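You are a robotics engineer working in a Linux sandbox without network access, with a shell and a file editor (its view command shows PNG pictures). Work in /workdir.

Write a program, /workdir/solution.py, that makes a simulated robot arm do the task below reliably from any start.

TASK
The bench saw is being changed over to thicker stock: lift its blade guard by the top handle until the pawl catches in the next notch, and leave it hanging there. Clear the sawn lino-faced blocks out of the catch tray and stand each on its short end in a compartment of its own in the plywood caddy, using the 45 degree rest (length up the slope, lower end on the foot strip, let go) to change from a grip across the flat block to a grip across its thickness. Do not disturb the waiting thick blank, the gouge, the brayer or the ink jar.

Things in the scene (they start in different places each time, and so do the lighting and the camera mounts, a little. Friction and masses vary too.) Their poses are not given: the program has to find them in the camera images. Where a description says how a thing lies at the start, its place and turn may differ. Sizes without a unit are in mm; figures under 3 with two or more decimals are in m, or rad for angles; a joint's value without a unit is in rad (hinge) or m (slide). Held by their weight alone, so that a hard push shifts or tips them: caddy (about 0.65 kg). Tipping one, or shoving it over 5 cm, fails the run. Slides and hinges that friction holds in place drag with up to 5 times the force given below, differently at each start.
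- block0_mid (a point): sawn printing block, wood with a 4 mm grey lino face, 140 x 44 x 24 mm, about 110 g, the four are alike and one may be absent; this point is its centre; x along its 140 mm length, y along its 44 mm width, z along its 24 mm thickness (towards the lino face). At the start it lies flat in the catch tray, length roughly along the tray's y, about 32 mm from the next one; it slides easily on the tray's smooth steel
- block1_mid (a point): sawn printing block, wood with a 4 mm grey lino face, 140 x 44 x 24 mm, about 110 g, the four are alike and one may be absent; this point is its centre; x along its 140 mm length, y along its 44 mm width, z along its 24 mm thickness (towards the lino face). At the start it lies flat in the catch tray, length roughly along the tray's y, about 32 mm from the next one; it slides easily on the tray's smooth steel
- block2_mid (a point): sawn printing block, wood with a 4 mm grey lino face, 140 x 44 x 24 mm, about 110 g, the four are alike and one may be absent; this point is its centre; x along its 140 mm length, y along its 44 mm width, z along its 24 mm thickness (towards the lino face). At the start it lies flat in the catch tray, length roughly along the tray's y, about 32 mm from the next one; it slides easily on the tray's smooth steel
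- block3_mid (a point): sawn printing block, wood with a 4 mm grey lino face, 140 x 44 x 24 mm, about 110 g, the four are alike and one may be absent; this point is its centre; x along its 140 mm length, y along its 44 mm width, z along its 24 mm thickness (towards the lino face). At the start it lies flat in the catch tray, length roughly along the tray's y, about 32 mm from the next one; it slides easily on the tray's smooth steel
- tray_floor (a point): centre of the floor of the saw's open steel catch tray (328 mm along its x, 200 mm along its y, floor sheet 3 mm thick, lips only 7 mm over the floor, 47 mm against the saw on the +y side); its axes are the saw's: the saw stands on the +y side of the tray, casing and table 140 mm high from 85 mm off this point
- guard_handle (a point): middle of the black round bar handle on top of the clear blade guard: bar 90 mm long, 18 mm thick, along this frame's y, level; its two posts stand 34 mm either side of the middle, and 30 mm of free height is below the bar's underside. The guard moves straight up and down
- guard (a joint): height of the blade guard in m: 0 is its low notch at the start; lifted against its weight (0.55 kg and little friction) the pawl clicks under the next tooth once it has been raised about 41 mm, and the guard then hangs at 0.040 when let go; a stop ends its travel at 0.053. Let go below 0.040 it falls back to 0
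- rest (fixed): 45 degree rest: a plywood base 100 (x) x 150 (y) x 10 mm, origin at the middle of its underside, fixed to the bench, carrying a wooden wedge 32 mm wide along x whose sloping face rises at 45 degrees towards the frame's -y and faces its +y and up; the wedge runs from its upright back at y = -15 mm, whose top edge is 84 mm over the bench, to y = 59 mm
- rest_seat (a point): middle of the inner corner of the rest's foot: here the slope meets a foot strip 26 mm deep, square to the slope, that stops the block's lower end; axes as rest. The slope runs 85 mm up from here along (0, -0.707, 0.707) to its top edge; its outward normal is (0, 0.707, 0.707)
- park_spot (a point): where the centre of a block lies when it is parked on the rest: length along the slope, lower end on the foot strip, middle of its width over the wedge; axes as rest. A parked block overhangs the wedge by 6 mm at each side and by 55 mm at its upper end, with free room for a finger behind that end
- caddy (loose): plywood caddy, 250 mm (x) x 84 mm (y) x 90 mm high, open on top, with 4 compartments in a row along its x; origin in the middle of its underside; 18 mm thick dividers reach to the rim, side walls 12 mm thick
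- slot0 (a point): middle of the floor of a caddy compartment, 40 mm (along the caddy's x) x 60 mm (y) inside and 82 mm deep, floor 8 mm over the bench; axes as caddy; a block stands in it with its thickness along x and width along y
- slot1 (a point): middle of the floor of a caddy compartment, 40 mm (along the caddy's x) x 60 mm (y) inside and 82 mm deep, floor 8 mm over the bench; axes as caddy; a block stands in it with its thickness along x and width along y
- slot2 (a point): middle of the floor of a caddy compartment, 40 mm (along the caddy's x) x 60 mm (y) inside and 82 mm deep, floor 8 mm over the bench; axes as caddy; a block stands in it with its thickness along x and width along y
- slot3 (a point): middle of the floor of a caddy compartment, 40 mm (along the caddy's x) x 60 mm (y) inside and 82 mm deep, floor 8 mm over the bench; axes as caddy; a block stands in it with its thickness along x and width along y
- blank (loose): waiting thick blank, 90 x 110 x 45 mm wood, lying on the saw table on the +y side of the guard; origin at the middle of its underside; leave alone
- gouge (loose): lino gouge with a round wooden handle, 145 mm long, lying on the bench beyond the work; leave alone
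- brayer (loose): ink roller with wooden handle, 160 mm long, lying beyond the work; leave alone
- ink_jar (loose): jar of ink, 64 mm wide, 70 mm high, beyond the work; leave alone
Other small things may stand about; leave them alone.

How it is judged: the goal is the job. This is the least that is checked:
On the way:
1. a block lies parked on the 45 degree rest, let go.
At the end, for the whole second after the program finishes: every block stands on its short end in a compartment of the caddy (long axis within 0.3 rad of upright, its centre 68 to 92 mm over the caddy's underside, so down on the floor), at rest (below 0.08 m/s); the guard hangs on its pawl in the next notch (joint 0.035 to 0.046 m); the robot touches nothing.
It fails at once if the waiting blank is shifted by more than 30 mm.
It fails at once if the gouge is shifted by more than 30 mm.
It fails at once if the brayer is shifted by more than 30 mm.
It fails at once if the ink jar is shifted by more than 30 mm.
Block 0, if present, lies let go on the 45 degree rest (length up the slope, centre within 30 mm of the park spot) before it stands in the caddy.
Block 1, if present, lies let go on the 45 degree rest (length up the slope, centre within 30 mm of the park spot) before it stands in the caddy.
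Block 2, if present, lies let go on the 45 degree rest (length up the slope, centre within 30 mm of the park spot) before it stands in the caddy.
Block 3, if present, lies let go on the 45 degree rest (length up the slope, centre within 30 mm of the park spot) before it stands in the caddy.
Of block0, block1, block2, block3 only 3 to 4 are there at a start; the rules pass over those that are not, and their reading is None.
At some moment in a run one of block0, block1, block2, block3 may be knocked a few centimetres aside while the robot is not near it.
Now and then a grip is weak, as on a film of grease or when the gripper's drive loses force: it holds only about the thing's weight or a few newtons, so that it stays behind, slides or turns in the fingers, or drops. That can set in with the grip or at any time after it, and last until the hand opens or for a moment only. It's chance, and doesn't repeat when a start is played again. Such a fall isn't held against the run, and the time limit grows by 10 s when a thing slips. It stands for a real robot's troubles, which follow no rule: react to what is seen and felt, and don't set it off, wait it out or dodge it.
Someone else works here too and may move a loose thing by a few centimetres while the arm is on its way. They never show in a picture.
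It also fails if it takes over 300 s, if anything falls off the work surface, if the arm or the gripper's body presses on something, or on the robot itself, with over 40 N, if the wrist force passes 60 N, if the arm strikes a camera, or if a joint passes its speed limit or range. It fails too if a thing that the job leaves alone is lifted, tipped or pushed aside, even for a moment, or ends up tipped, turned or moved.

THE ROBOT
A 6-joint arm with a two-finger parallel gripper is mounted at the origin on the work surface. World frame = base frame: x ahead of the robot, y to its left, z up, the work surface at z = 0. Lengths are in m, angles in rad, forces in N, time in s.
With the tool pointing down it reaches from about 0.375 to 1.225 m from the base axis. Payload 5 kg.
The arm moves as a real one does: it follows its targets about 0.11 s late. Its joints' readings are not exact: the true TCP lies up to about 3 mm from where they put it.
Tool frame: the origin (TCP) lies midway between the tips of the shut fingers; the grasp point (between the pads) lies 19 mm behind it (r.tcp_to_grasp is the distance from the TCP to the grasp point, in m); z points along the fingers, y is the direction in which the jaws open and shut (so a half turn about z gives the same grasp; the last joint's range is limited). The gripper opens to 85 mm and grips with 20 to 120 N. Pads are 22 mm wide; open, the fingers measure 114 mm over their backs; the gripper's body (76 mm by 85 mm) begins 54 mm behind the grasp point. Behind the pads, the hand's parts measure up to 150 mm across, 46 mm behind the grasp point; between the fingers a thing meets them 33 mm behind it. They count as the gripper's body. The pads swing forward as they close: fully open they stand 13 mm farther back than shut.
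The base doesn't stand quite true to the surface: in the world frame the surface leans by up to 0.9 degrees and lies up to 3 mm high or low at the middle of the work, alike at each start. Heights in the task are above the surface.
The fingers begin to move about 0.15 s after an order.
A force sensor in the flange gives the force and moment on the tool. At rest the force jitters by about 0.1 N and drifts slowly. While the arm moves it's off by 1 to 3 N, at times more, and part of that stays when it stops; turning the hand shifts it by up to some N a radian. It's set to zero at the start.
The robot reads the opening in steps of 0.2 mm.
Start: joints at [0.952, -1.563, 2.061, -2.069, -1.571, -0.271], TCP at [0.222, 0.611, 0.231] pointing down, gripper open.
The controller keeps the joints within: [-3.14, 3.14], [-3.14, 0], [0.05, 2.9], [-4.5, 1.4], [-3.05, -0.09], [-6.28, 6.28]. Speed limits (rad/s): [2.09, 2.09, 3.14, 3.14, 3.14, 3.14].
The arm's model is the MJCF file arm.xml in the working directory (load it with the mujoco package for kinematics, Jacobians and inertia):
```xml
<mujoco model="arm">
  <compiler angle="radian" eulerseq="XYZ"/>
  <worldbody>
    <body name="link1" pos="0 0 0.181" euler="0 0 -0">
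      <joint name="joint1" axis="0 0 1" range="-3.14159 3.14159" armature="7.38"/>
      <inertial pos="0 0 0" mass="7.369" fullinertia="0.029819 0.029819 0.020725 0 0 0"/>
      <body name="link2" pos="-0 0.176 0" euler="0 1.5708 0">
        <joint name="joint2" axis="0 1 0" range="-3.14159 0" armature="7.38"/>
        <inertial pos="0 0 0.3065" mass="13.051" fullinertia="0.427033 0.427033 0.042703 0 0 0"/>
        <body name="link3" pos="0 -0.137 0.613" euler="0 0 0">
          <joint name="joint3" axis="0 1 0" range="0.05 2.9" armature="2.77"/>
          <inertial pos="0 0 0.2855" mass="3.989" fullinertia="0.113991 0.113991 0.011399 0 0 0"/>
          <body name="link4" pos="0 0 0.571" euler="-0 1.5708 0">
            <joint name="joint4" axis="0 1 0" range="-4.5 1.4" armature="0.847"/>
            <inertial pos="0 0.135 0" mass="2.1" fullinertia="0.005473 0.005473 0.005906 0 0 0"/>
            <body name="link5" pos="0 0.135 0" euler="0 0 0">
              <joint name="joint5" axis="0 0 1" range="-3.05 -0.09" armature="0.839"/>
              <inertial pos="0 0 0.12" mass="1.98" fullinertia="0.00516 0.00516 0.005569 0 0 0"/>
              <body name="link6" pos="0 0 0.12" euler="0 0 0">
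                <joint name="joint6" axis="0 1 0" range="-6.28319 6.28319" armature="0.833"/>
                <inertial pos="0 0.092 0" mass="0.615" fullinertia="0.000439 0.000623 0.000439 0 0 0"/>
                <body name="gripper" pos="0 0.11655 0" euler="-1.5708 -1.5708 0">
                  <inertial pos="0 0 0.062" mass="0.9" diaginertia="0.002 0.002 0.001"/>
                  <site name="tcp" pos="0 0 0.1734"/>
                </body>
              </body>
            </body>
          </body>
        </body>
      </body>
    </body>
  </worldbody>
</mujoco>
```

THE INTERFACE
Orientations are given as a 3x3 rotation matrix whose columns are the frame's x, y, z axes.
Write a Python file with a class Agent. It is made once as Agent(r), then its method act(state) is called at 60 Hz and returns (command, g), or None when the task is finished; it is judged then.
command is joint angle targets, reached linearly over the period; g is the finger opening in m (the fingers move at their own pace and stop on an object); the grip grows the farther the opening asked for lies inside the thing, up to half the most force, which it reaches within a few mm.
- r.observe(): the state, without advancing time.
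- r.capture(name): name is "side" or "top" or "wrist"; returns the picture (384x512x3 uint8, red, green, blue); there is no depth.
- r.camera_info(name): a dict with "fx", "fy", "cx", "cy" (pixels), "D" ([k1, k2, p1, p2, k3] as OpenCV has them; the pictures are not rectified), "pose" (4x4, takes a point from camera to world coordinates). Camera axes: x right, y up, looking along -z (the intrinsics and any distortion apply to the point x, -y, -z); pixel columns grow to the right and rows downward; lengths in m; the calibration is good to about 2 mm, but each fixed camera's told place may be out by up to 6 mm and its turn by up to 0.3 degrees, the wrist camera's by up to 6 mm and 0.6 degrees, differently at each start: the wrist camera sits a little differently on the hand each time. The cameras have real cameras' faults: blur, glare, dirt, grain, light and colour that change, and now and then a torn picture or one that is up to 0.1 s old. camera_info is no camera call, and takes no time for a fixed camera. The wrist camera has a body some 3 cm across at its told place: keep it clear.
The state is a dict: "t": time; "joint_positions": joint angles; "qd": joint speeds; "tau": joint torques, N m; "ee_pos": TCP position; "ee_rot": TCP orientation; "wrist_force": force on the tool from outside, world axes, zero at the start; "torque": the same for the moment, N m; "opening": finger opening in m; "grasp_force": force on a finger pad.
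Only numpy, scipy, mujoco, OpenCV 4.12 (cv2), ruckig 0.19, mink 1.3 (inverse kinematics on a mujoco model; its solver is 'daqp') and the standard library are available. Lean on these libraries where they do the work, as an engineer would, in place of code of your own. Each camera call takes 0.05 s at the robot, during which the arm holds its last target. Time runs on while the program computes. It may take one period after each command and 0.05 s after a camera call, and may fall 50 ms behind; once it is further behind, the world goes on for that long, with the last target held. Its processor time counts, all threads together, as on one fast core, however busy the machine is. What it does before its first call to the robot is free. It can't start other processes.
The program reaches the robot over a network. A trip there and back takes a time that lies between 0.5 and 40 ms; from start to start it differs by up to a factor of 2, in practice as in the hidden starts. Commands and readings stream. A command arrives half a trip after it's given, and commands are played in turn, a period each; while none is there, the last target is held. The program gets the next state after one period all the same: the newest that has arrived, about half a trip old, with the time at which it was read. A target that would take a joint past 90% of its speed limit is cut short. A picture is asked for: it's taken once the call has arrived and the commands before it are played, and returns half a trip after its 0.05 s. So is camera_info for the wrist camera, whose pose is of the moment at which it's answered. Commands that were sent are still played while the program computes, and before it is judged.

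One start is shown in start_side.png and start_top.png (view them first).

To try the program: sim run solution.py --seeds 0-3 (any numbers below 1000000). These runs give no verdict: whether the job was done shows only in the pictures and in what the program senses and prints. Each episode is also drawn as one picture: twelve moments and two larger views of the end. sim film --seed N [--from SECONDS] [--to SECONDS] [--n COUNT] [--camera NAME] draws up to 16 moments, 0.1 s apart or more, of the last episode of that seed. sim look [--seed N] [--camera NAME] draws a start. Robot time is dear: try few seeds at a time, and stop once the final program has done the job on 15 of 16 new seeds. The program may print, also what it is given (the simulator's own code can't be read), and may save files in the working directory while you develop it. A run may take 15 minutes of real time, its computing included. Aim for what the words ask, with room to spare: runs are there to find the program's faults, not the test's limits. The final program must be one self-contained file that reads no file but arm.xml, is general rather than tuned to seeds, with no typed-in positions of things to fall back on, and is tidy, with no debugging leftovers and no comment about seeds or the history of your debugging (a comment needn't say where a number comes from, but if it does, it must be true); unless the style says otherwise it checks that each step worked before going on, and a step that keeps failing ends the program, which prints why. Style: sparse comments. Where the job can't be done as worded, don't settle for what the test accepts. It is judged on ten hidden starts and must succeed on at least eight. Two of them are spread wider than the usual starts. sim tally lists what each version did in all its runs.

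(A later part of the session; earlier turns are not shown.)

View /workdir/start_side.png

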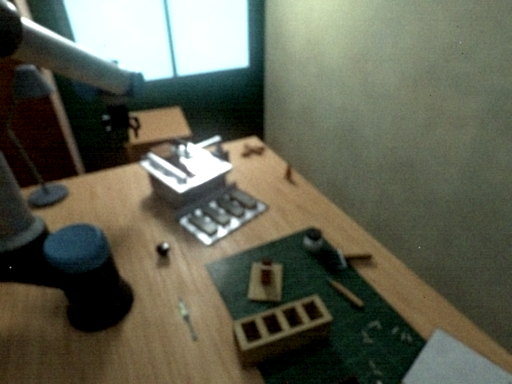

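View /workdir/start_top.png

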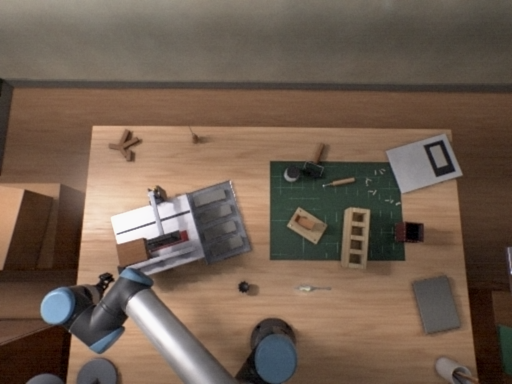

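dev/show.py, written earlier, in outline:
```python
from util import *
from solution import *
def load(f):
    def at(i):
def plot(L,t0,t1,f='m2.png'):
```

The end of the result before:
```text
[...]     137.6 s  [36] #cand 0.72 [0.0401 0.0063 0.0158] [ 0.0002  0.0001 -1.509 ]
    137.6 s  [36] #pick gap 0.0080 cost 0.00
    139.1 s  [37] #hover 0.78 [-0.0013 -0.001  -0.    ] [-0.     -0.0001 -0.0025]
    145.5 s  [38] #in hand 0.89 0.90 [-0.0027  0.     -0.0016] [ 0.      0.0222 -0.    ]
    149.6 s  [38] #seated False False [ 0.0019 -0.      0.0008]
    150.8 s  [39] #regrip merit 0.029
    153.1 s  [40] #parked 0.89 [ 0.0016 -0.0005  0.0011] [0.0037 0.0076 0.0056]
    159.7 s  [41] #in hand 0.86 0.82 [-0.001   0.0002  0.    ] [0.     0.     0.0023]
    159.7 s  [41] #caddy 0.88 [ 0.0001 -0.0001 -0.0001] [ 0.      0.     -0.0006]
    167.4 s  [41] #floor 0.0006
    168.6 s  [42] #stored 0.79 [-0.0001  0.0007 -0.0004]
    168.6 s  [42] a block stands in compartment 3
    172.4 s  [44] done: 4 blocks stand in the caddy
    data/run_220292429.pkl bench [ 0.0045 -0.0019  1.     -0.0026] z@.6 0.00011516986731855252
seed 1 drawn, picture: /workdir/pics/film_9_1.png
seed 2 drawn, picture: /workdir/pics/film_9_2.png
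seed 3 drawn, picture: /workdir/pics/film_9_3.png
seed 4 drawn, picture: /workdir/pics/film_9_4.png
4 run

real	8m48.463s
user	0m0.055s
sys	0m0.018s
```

```bash
cd /workdir; sim film --seed 2 --from 30 --to 60.3 --n 16 --camera wrist; python3 dev/show.py data/run_220292429.pkl "[13,14,22,29,38,17,25,26]" 2 33,64
```

```text
picture: /workdir/pics/part_0_2.png
```

View /workdir/pics/part_0_2.png

View /workdir/m.png

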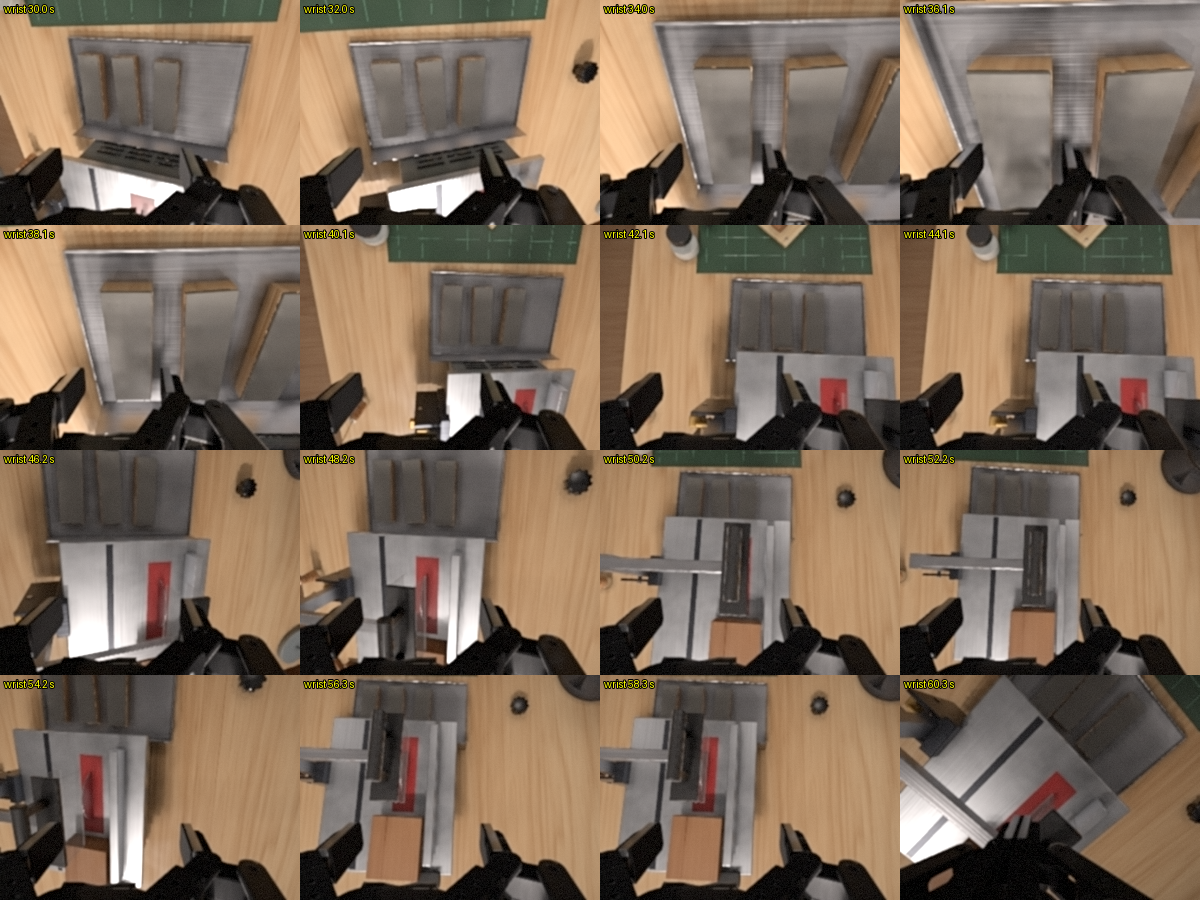

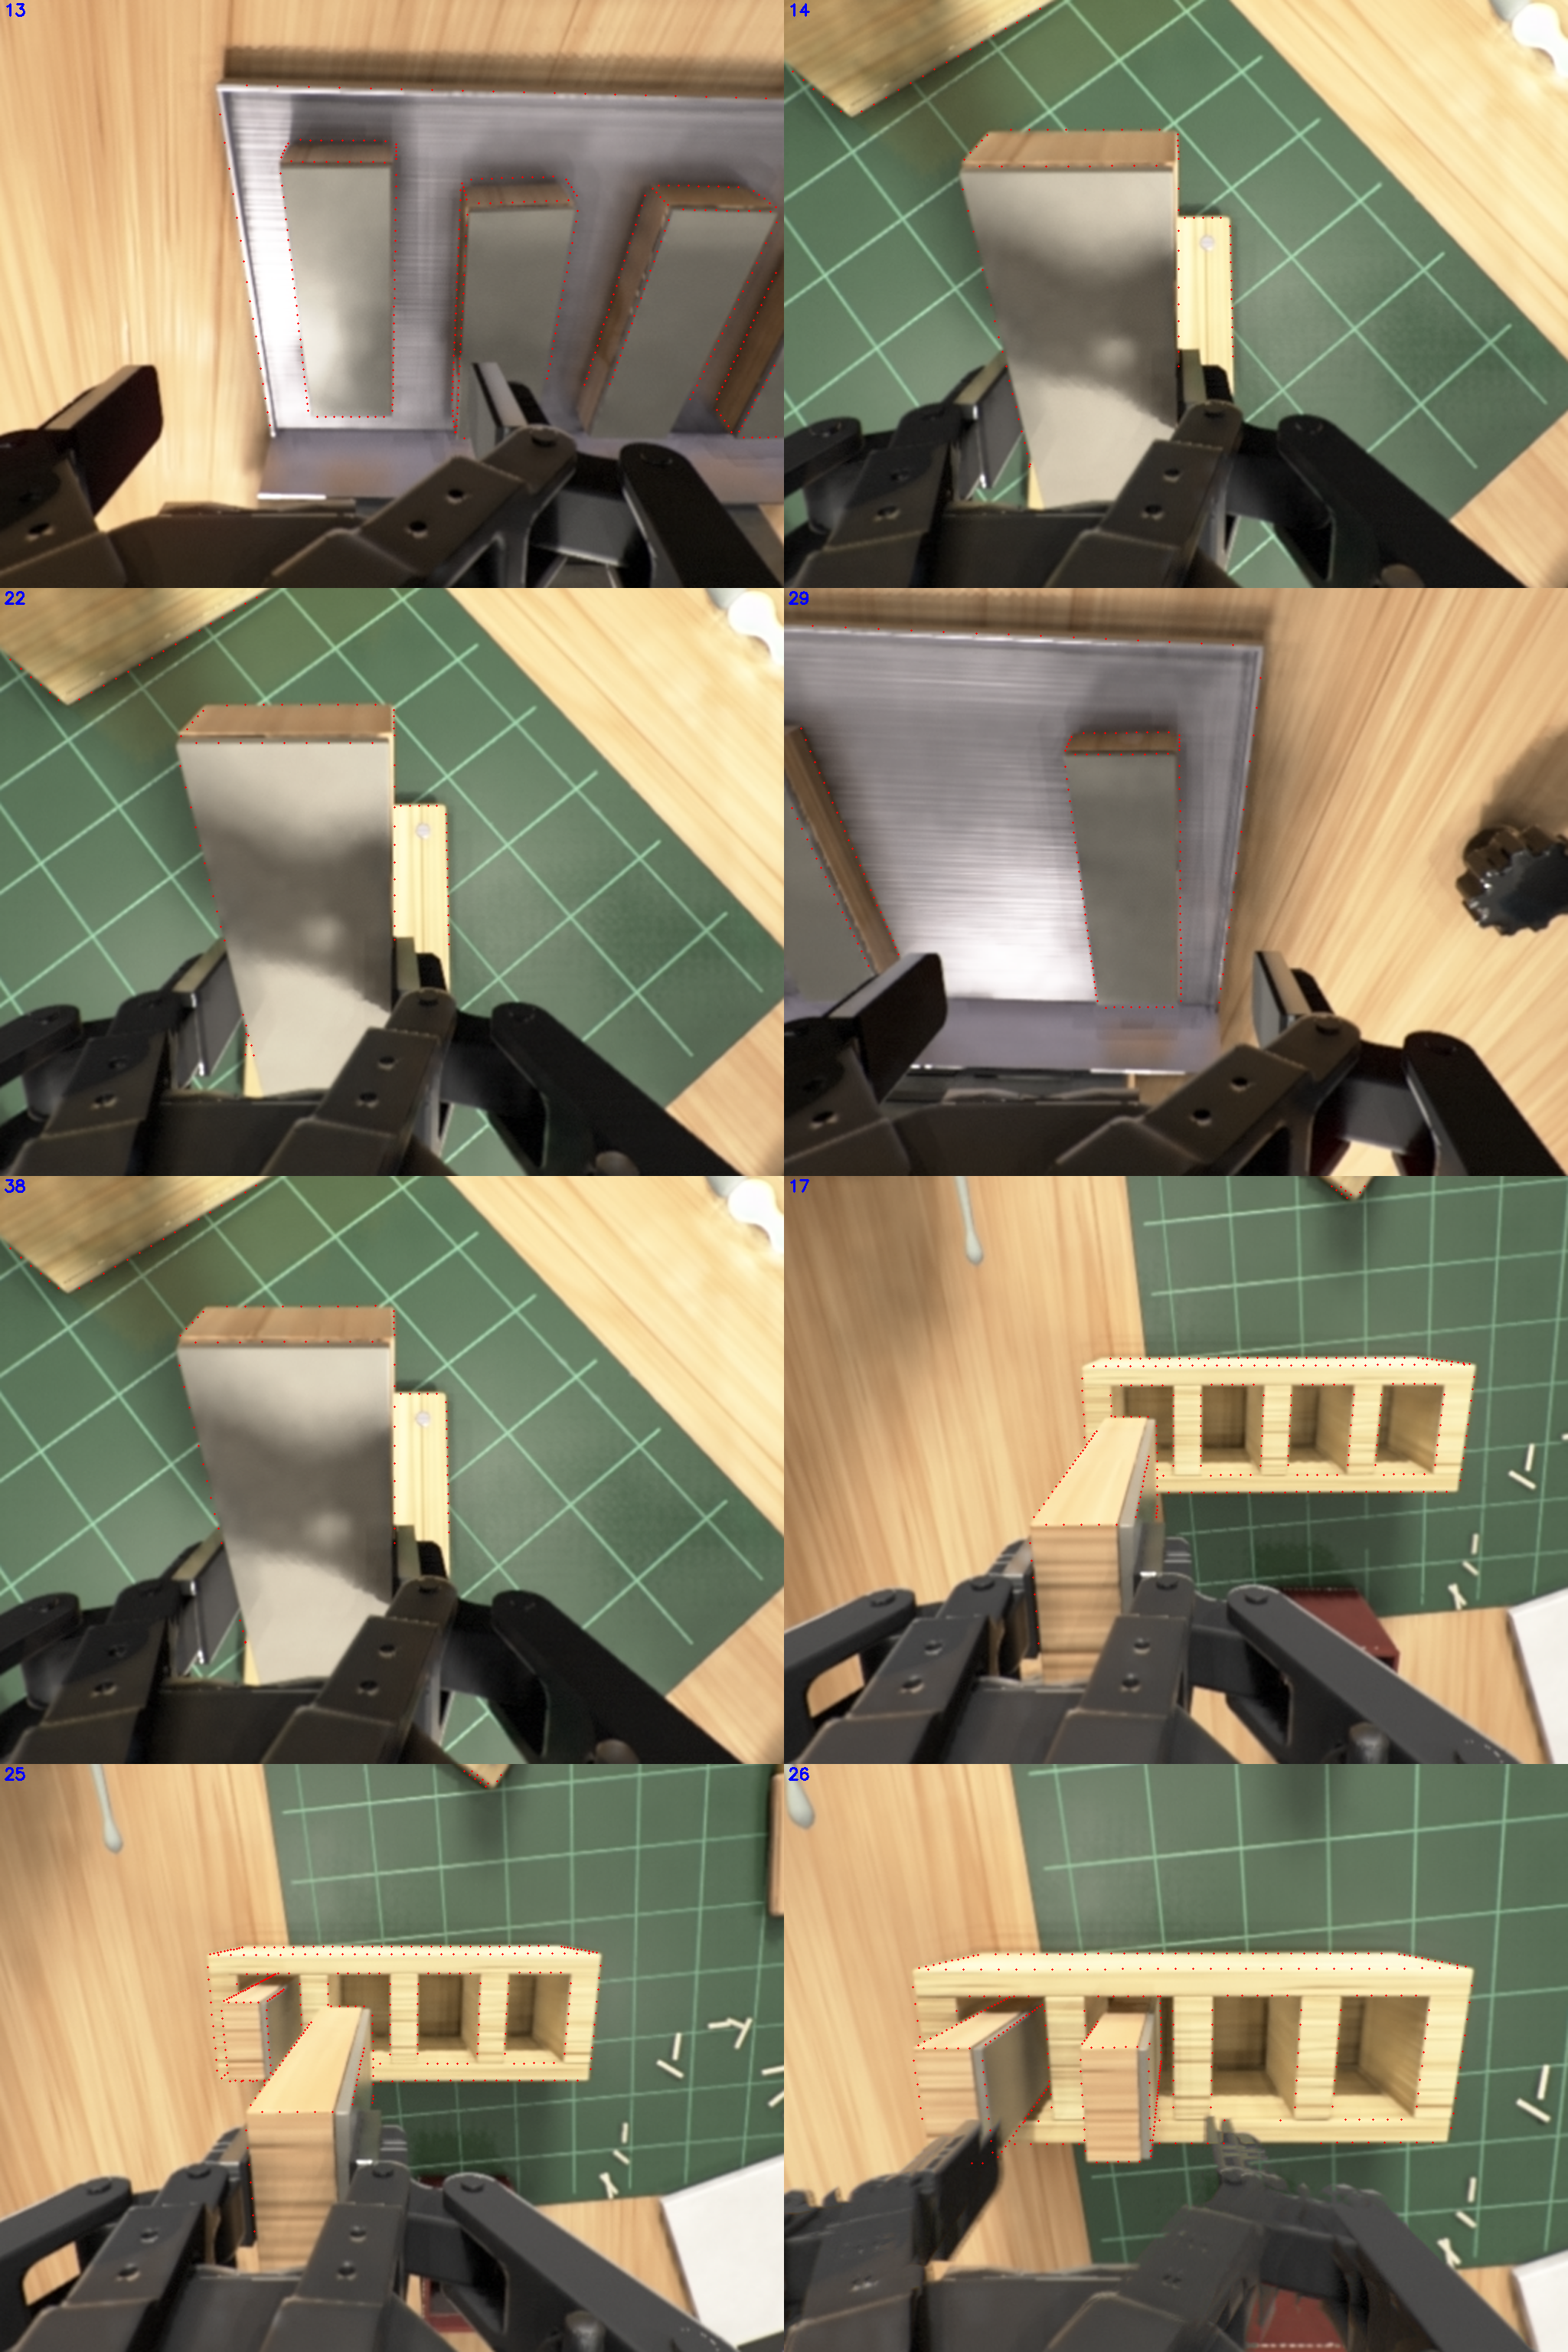

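View /workdir/m2.png

```bash
cd /workdir; cat > dev/t4.py <<'E'
from show import *
import glob
for f in sorted(glob.glob('data/run_*.pkl')):
    L,A,at=load(f);print(f)
    for i in (12,13,16,17,18,26):
        v=at(i);out=[]
        for b in A.blocks:
            if b.pose is None: continue
            T=A.vision.seen_from(v,b)
            for k,s in itertools.product(range(3),(-1,1)):
                g=np.array(list(itertools.product(np.linspace(-.6,.6,5),repeat=3)));g[:,k]=s;g=np.unique(g,axis=0)*BLOCK_HALF
                P=apply(T,g);n=T[:3,k]*s
                if -(n@P.mean(0))/norm(P.mean(0))<0.2: continue
                uv=v.project(P);ok=v.covers(uv,3)&A.vision.unhidden(v,P)
                if ok.sum()<6: continue
                c=np.median(sample(v.rgb,uv[ok])[:,],0).ravel()
                out.append('xyz'[k]+f'({c.mean():.2f} {(c[0]-c[2])/c.sum():.2f} {(c[0]-c[1])/c.sum():.2f})')
        P=apply(A.vision.seen_from(v,A.saw),[[0,-.088,.003],[.1,-.088,.003]]);uv=v.project(P)
        if v.covers(uv,3).all():
            c=sample(v.rgb,uv).mean(0);out.append(f'steel({c.mean():.2f} {(c[0]-c[2])/c.sum():.2f} {(c[0]-c[1])/c.sum():.2f})')
        print(i,*out)
E
python3 dev/t4.py
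```

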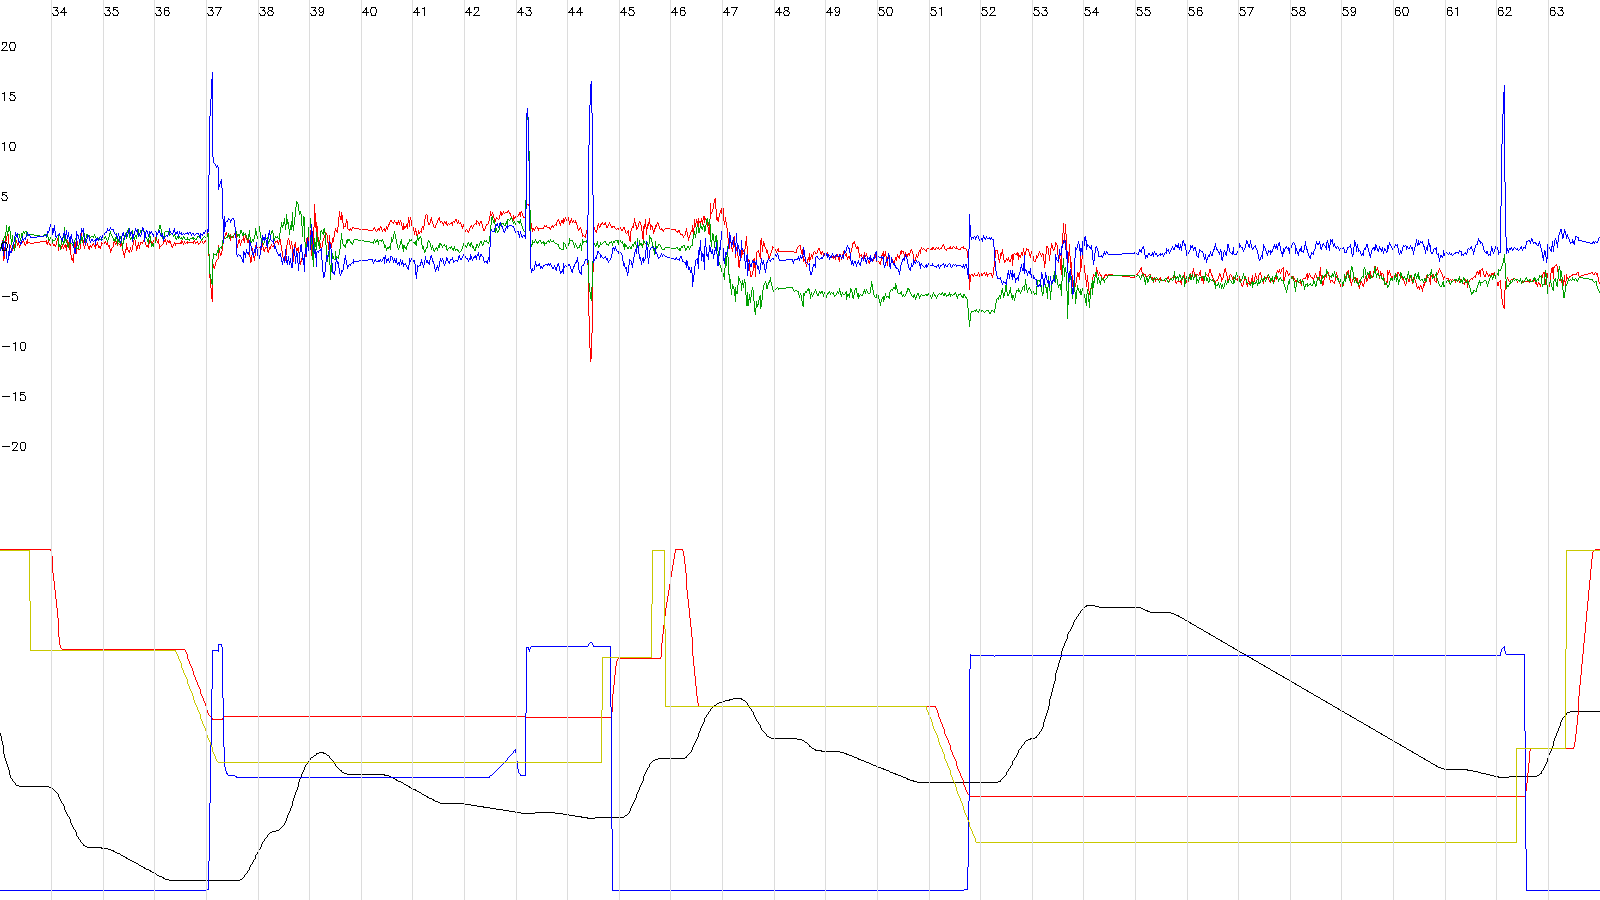

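```text
data/run_219342574.pkl
12 z(0.50 0.04 0.01) x(0.40 0.14 0.08) z(0.49 0.04 0.01) y(0.37 0.16 0.09) z(0.76 0.04 0.01) steel(0.74 0.01 0.00)
13 y(0.35 0.13 0.07) x(0.54 0.10 0.06) z(0.76 0.03 0.01)
16 x(0.60 0.15 0.08) y(0.49 0.14 0.08) z(0.67 0.04 0.02) x(0.63 0.13 0.07) y(0.67 0.07 0.05) z(0.68 0.04 0.01) x(0.71 0.15 0.08) steel(0.83 0.06 0.03)
17 x(0.85 0.10 0.04) y(0.96 0.03 0.00)
18 x(0.93 0.06 0.01)
26 x(0.95 0.05 0.01) y(0.75 0.10 0.04)
data/run_220204115.pkl
12 x(0.39 0.12 0.07) z(0.58 0.04 0.02) x(0.37 0.17 0.09) z(0.35 0.04 0.02) y(0.25 0.17 0.09) z(0.32 0.04 0.02) steel(0.53 0.01 0.02)
13 x(0.29 0.15 0.08) z(0.54 0.03 0.02) x(0.27 0.21 0.11) z(0.26 0.04 0.02) steel(0.40 0.02 0.02)
16 x(0.39 0.18 0.09)
17 x(0.62 0.16 0.08) y(0.36 0.20 0.09) steel(0.46 0.14 0.07)
18 x(0.62 0.15 0.08) x(0.31 0.20 0.12) z(0.10 0.13 0.05) steel(0.61 0.02 0.02)
26 x(0.73 0.14 0.07) x(0.76 0.13 0.06) steel(0.86 0.02 0.01)
data/run_220277293.pkl
12 y(0.46 0.15 0.07) z(0.39 0.02 0.01) z(0.44 0.02 0.00) z(0.44 0.02 0.01) y(0.46 0.15 0.07) z(0.41 0.03 0.01) steel(0.48 -0.00 0.00)
13 x(0.40 0.14 0.06) y(0.45 0.14 0.07) z(0.37 0.03 0.01) x(0.41 0.14 0.06) z(0.46 0.02 0.00) x(0.40 0.14 0.06) y(0.31 0.16 0.08) z(0.46 0.02 0.01) x(0.41 0.14 0.06) z(0.40 0.03 0.01) steel(0.50 -0.01 -0.01)
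16 x(0.26 0.17 0.07) x(0.37 0.17 0.10) y(0.22 0.19 0.11) z(0.41 0.06 0.04) steel(0.38 0.04 0.03)
17 x(0.35 0.16 0.07) y(0.49 0.17 0.08)
18 x(0.50 0.15 0.06)
26 x(0.40 0.05 0.01) z(0.21 0.14 0.07) x(0.46 0.18 0.09)
data/run_220292429.pkl
12 z(0.61 0.04 0.02) x(0.31 0.11 0.07) y(0.27 0.20 0.10) z(0.44 0.05 0.02) x(0.37 0.16 0.08) y(0.34 0.13 0.08) z(0.46 0.05 0.02) x(0.37 0.06 0.04) z(0.45 0.05 0.02) steel(0.59 0.01 0.02)
13 x(0.33 0.13 0.07) z(0.65 0.04 0.02) y(0.23 0.23 0.12) x(0.32 0.20 0.11) y(0.30 0.15 0.10) z(0.38 0.05 0.02) x(0.32 0.13 0.08) z(0.40 0.05 0.02) steel(0.49 0.01 0.02)
16 x(0.46 0.18 0.08) x(0.34 0.15 0.08) z(0.50 0.05 0.01) steel(0.80 0.02 0.02)
17 x(0.60 0.17 0.08) y(0.86 0.11 0.03)
18 x(0.68 0.17 0.08)
26 x(0.70 0.16 0.08) z(0.32 0.14 0.05) x(0.70 0.17 0.08)
```

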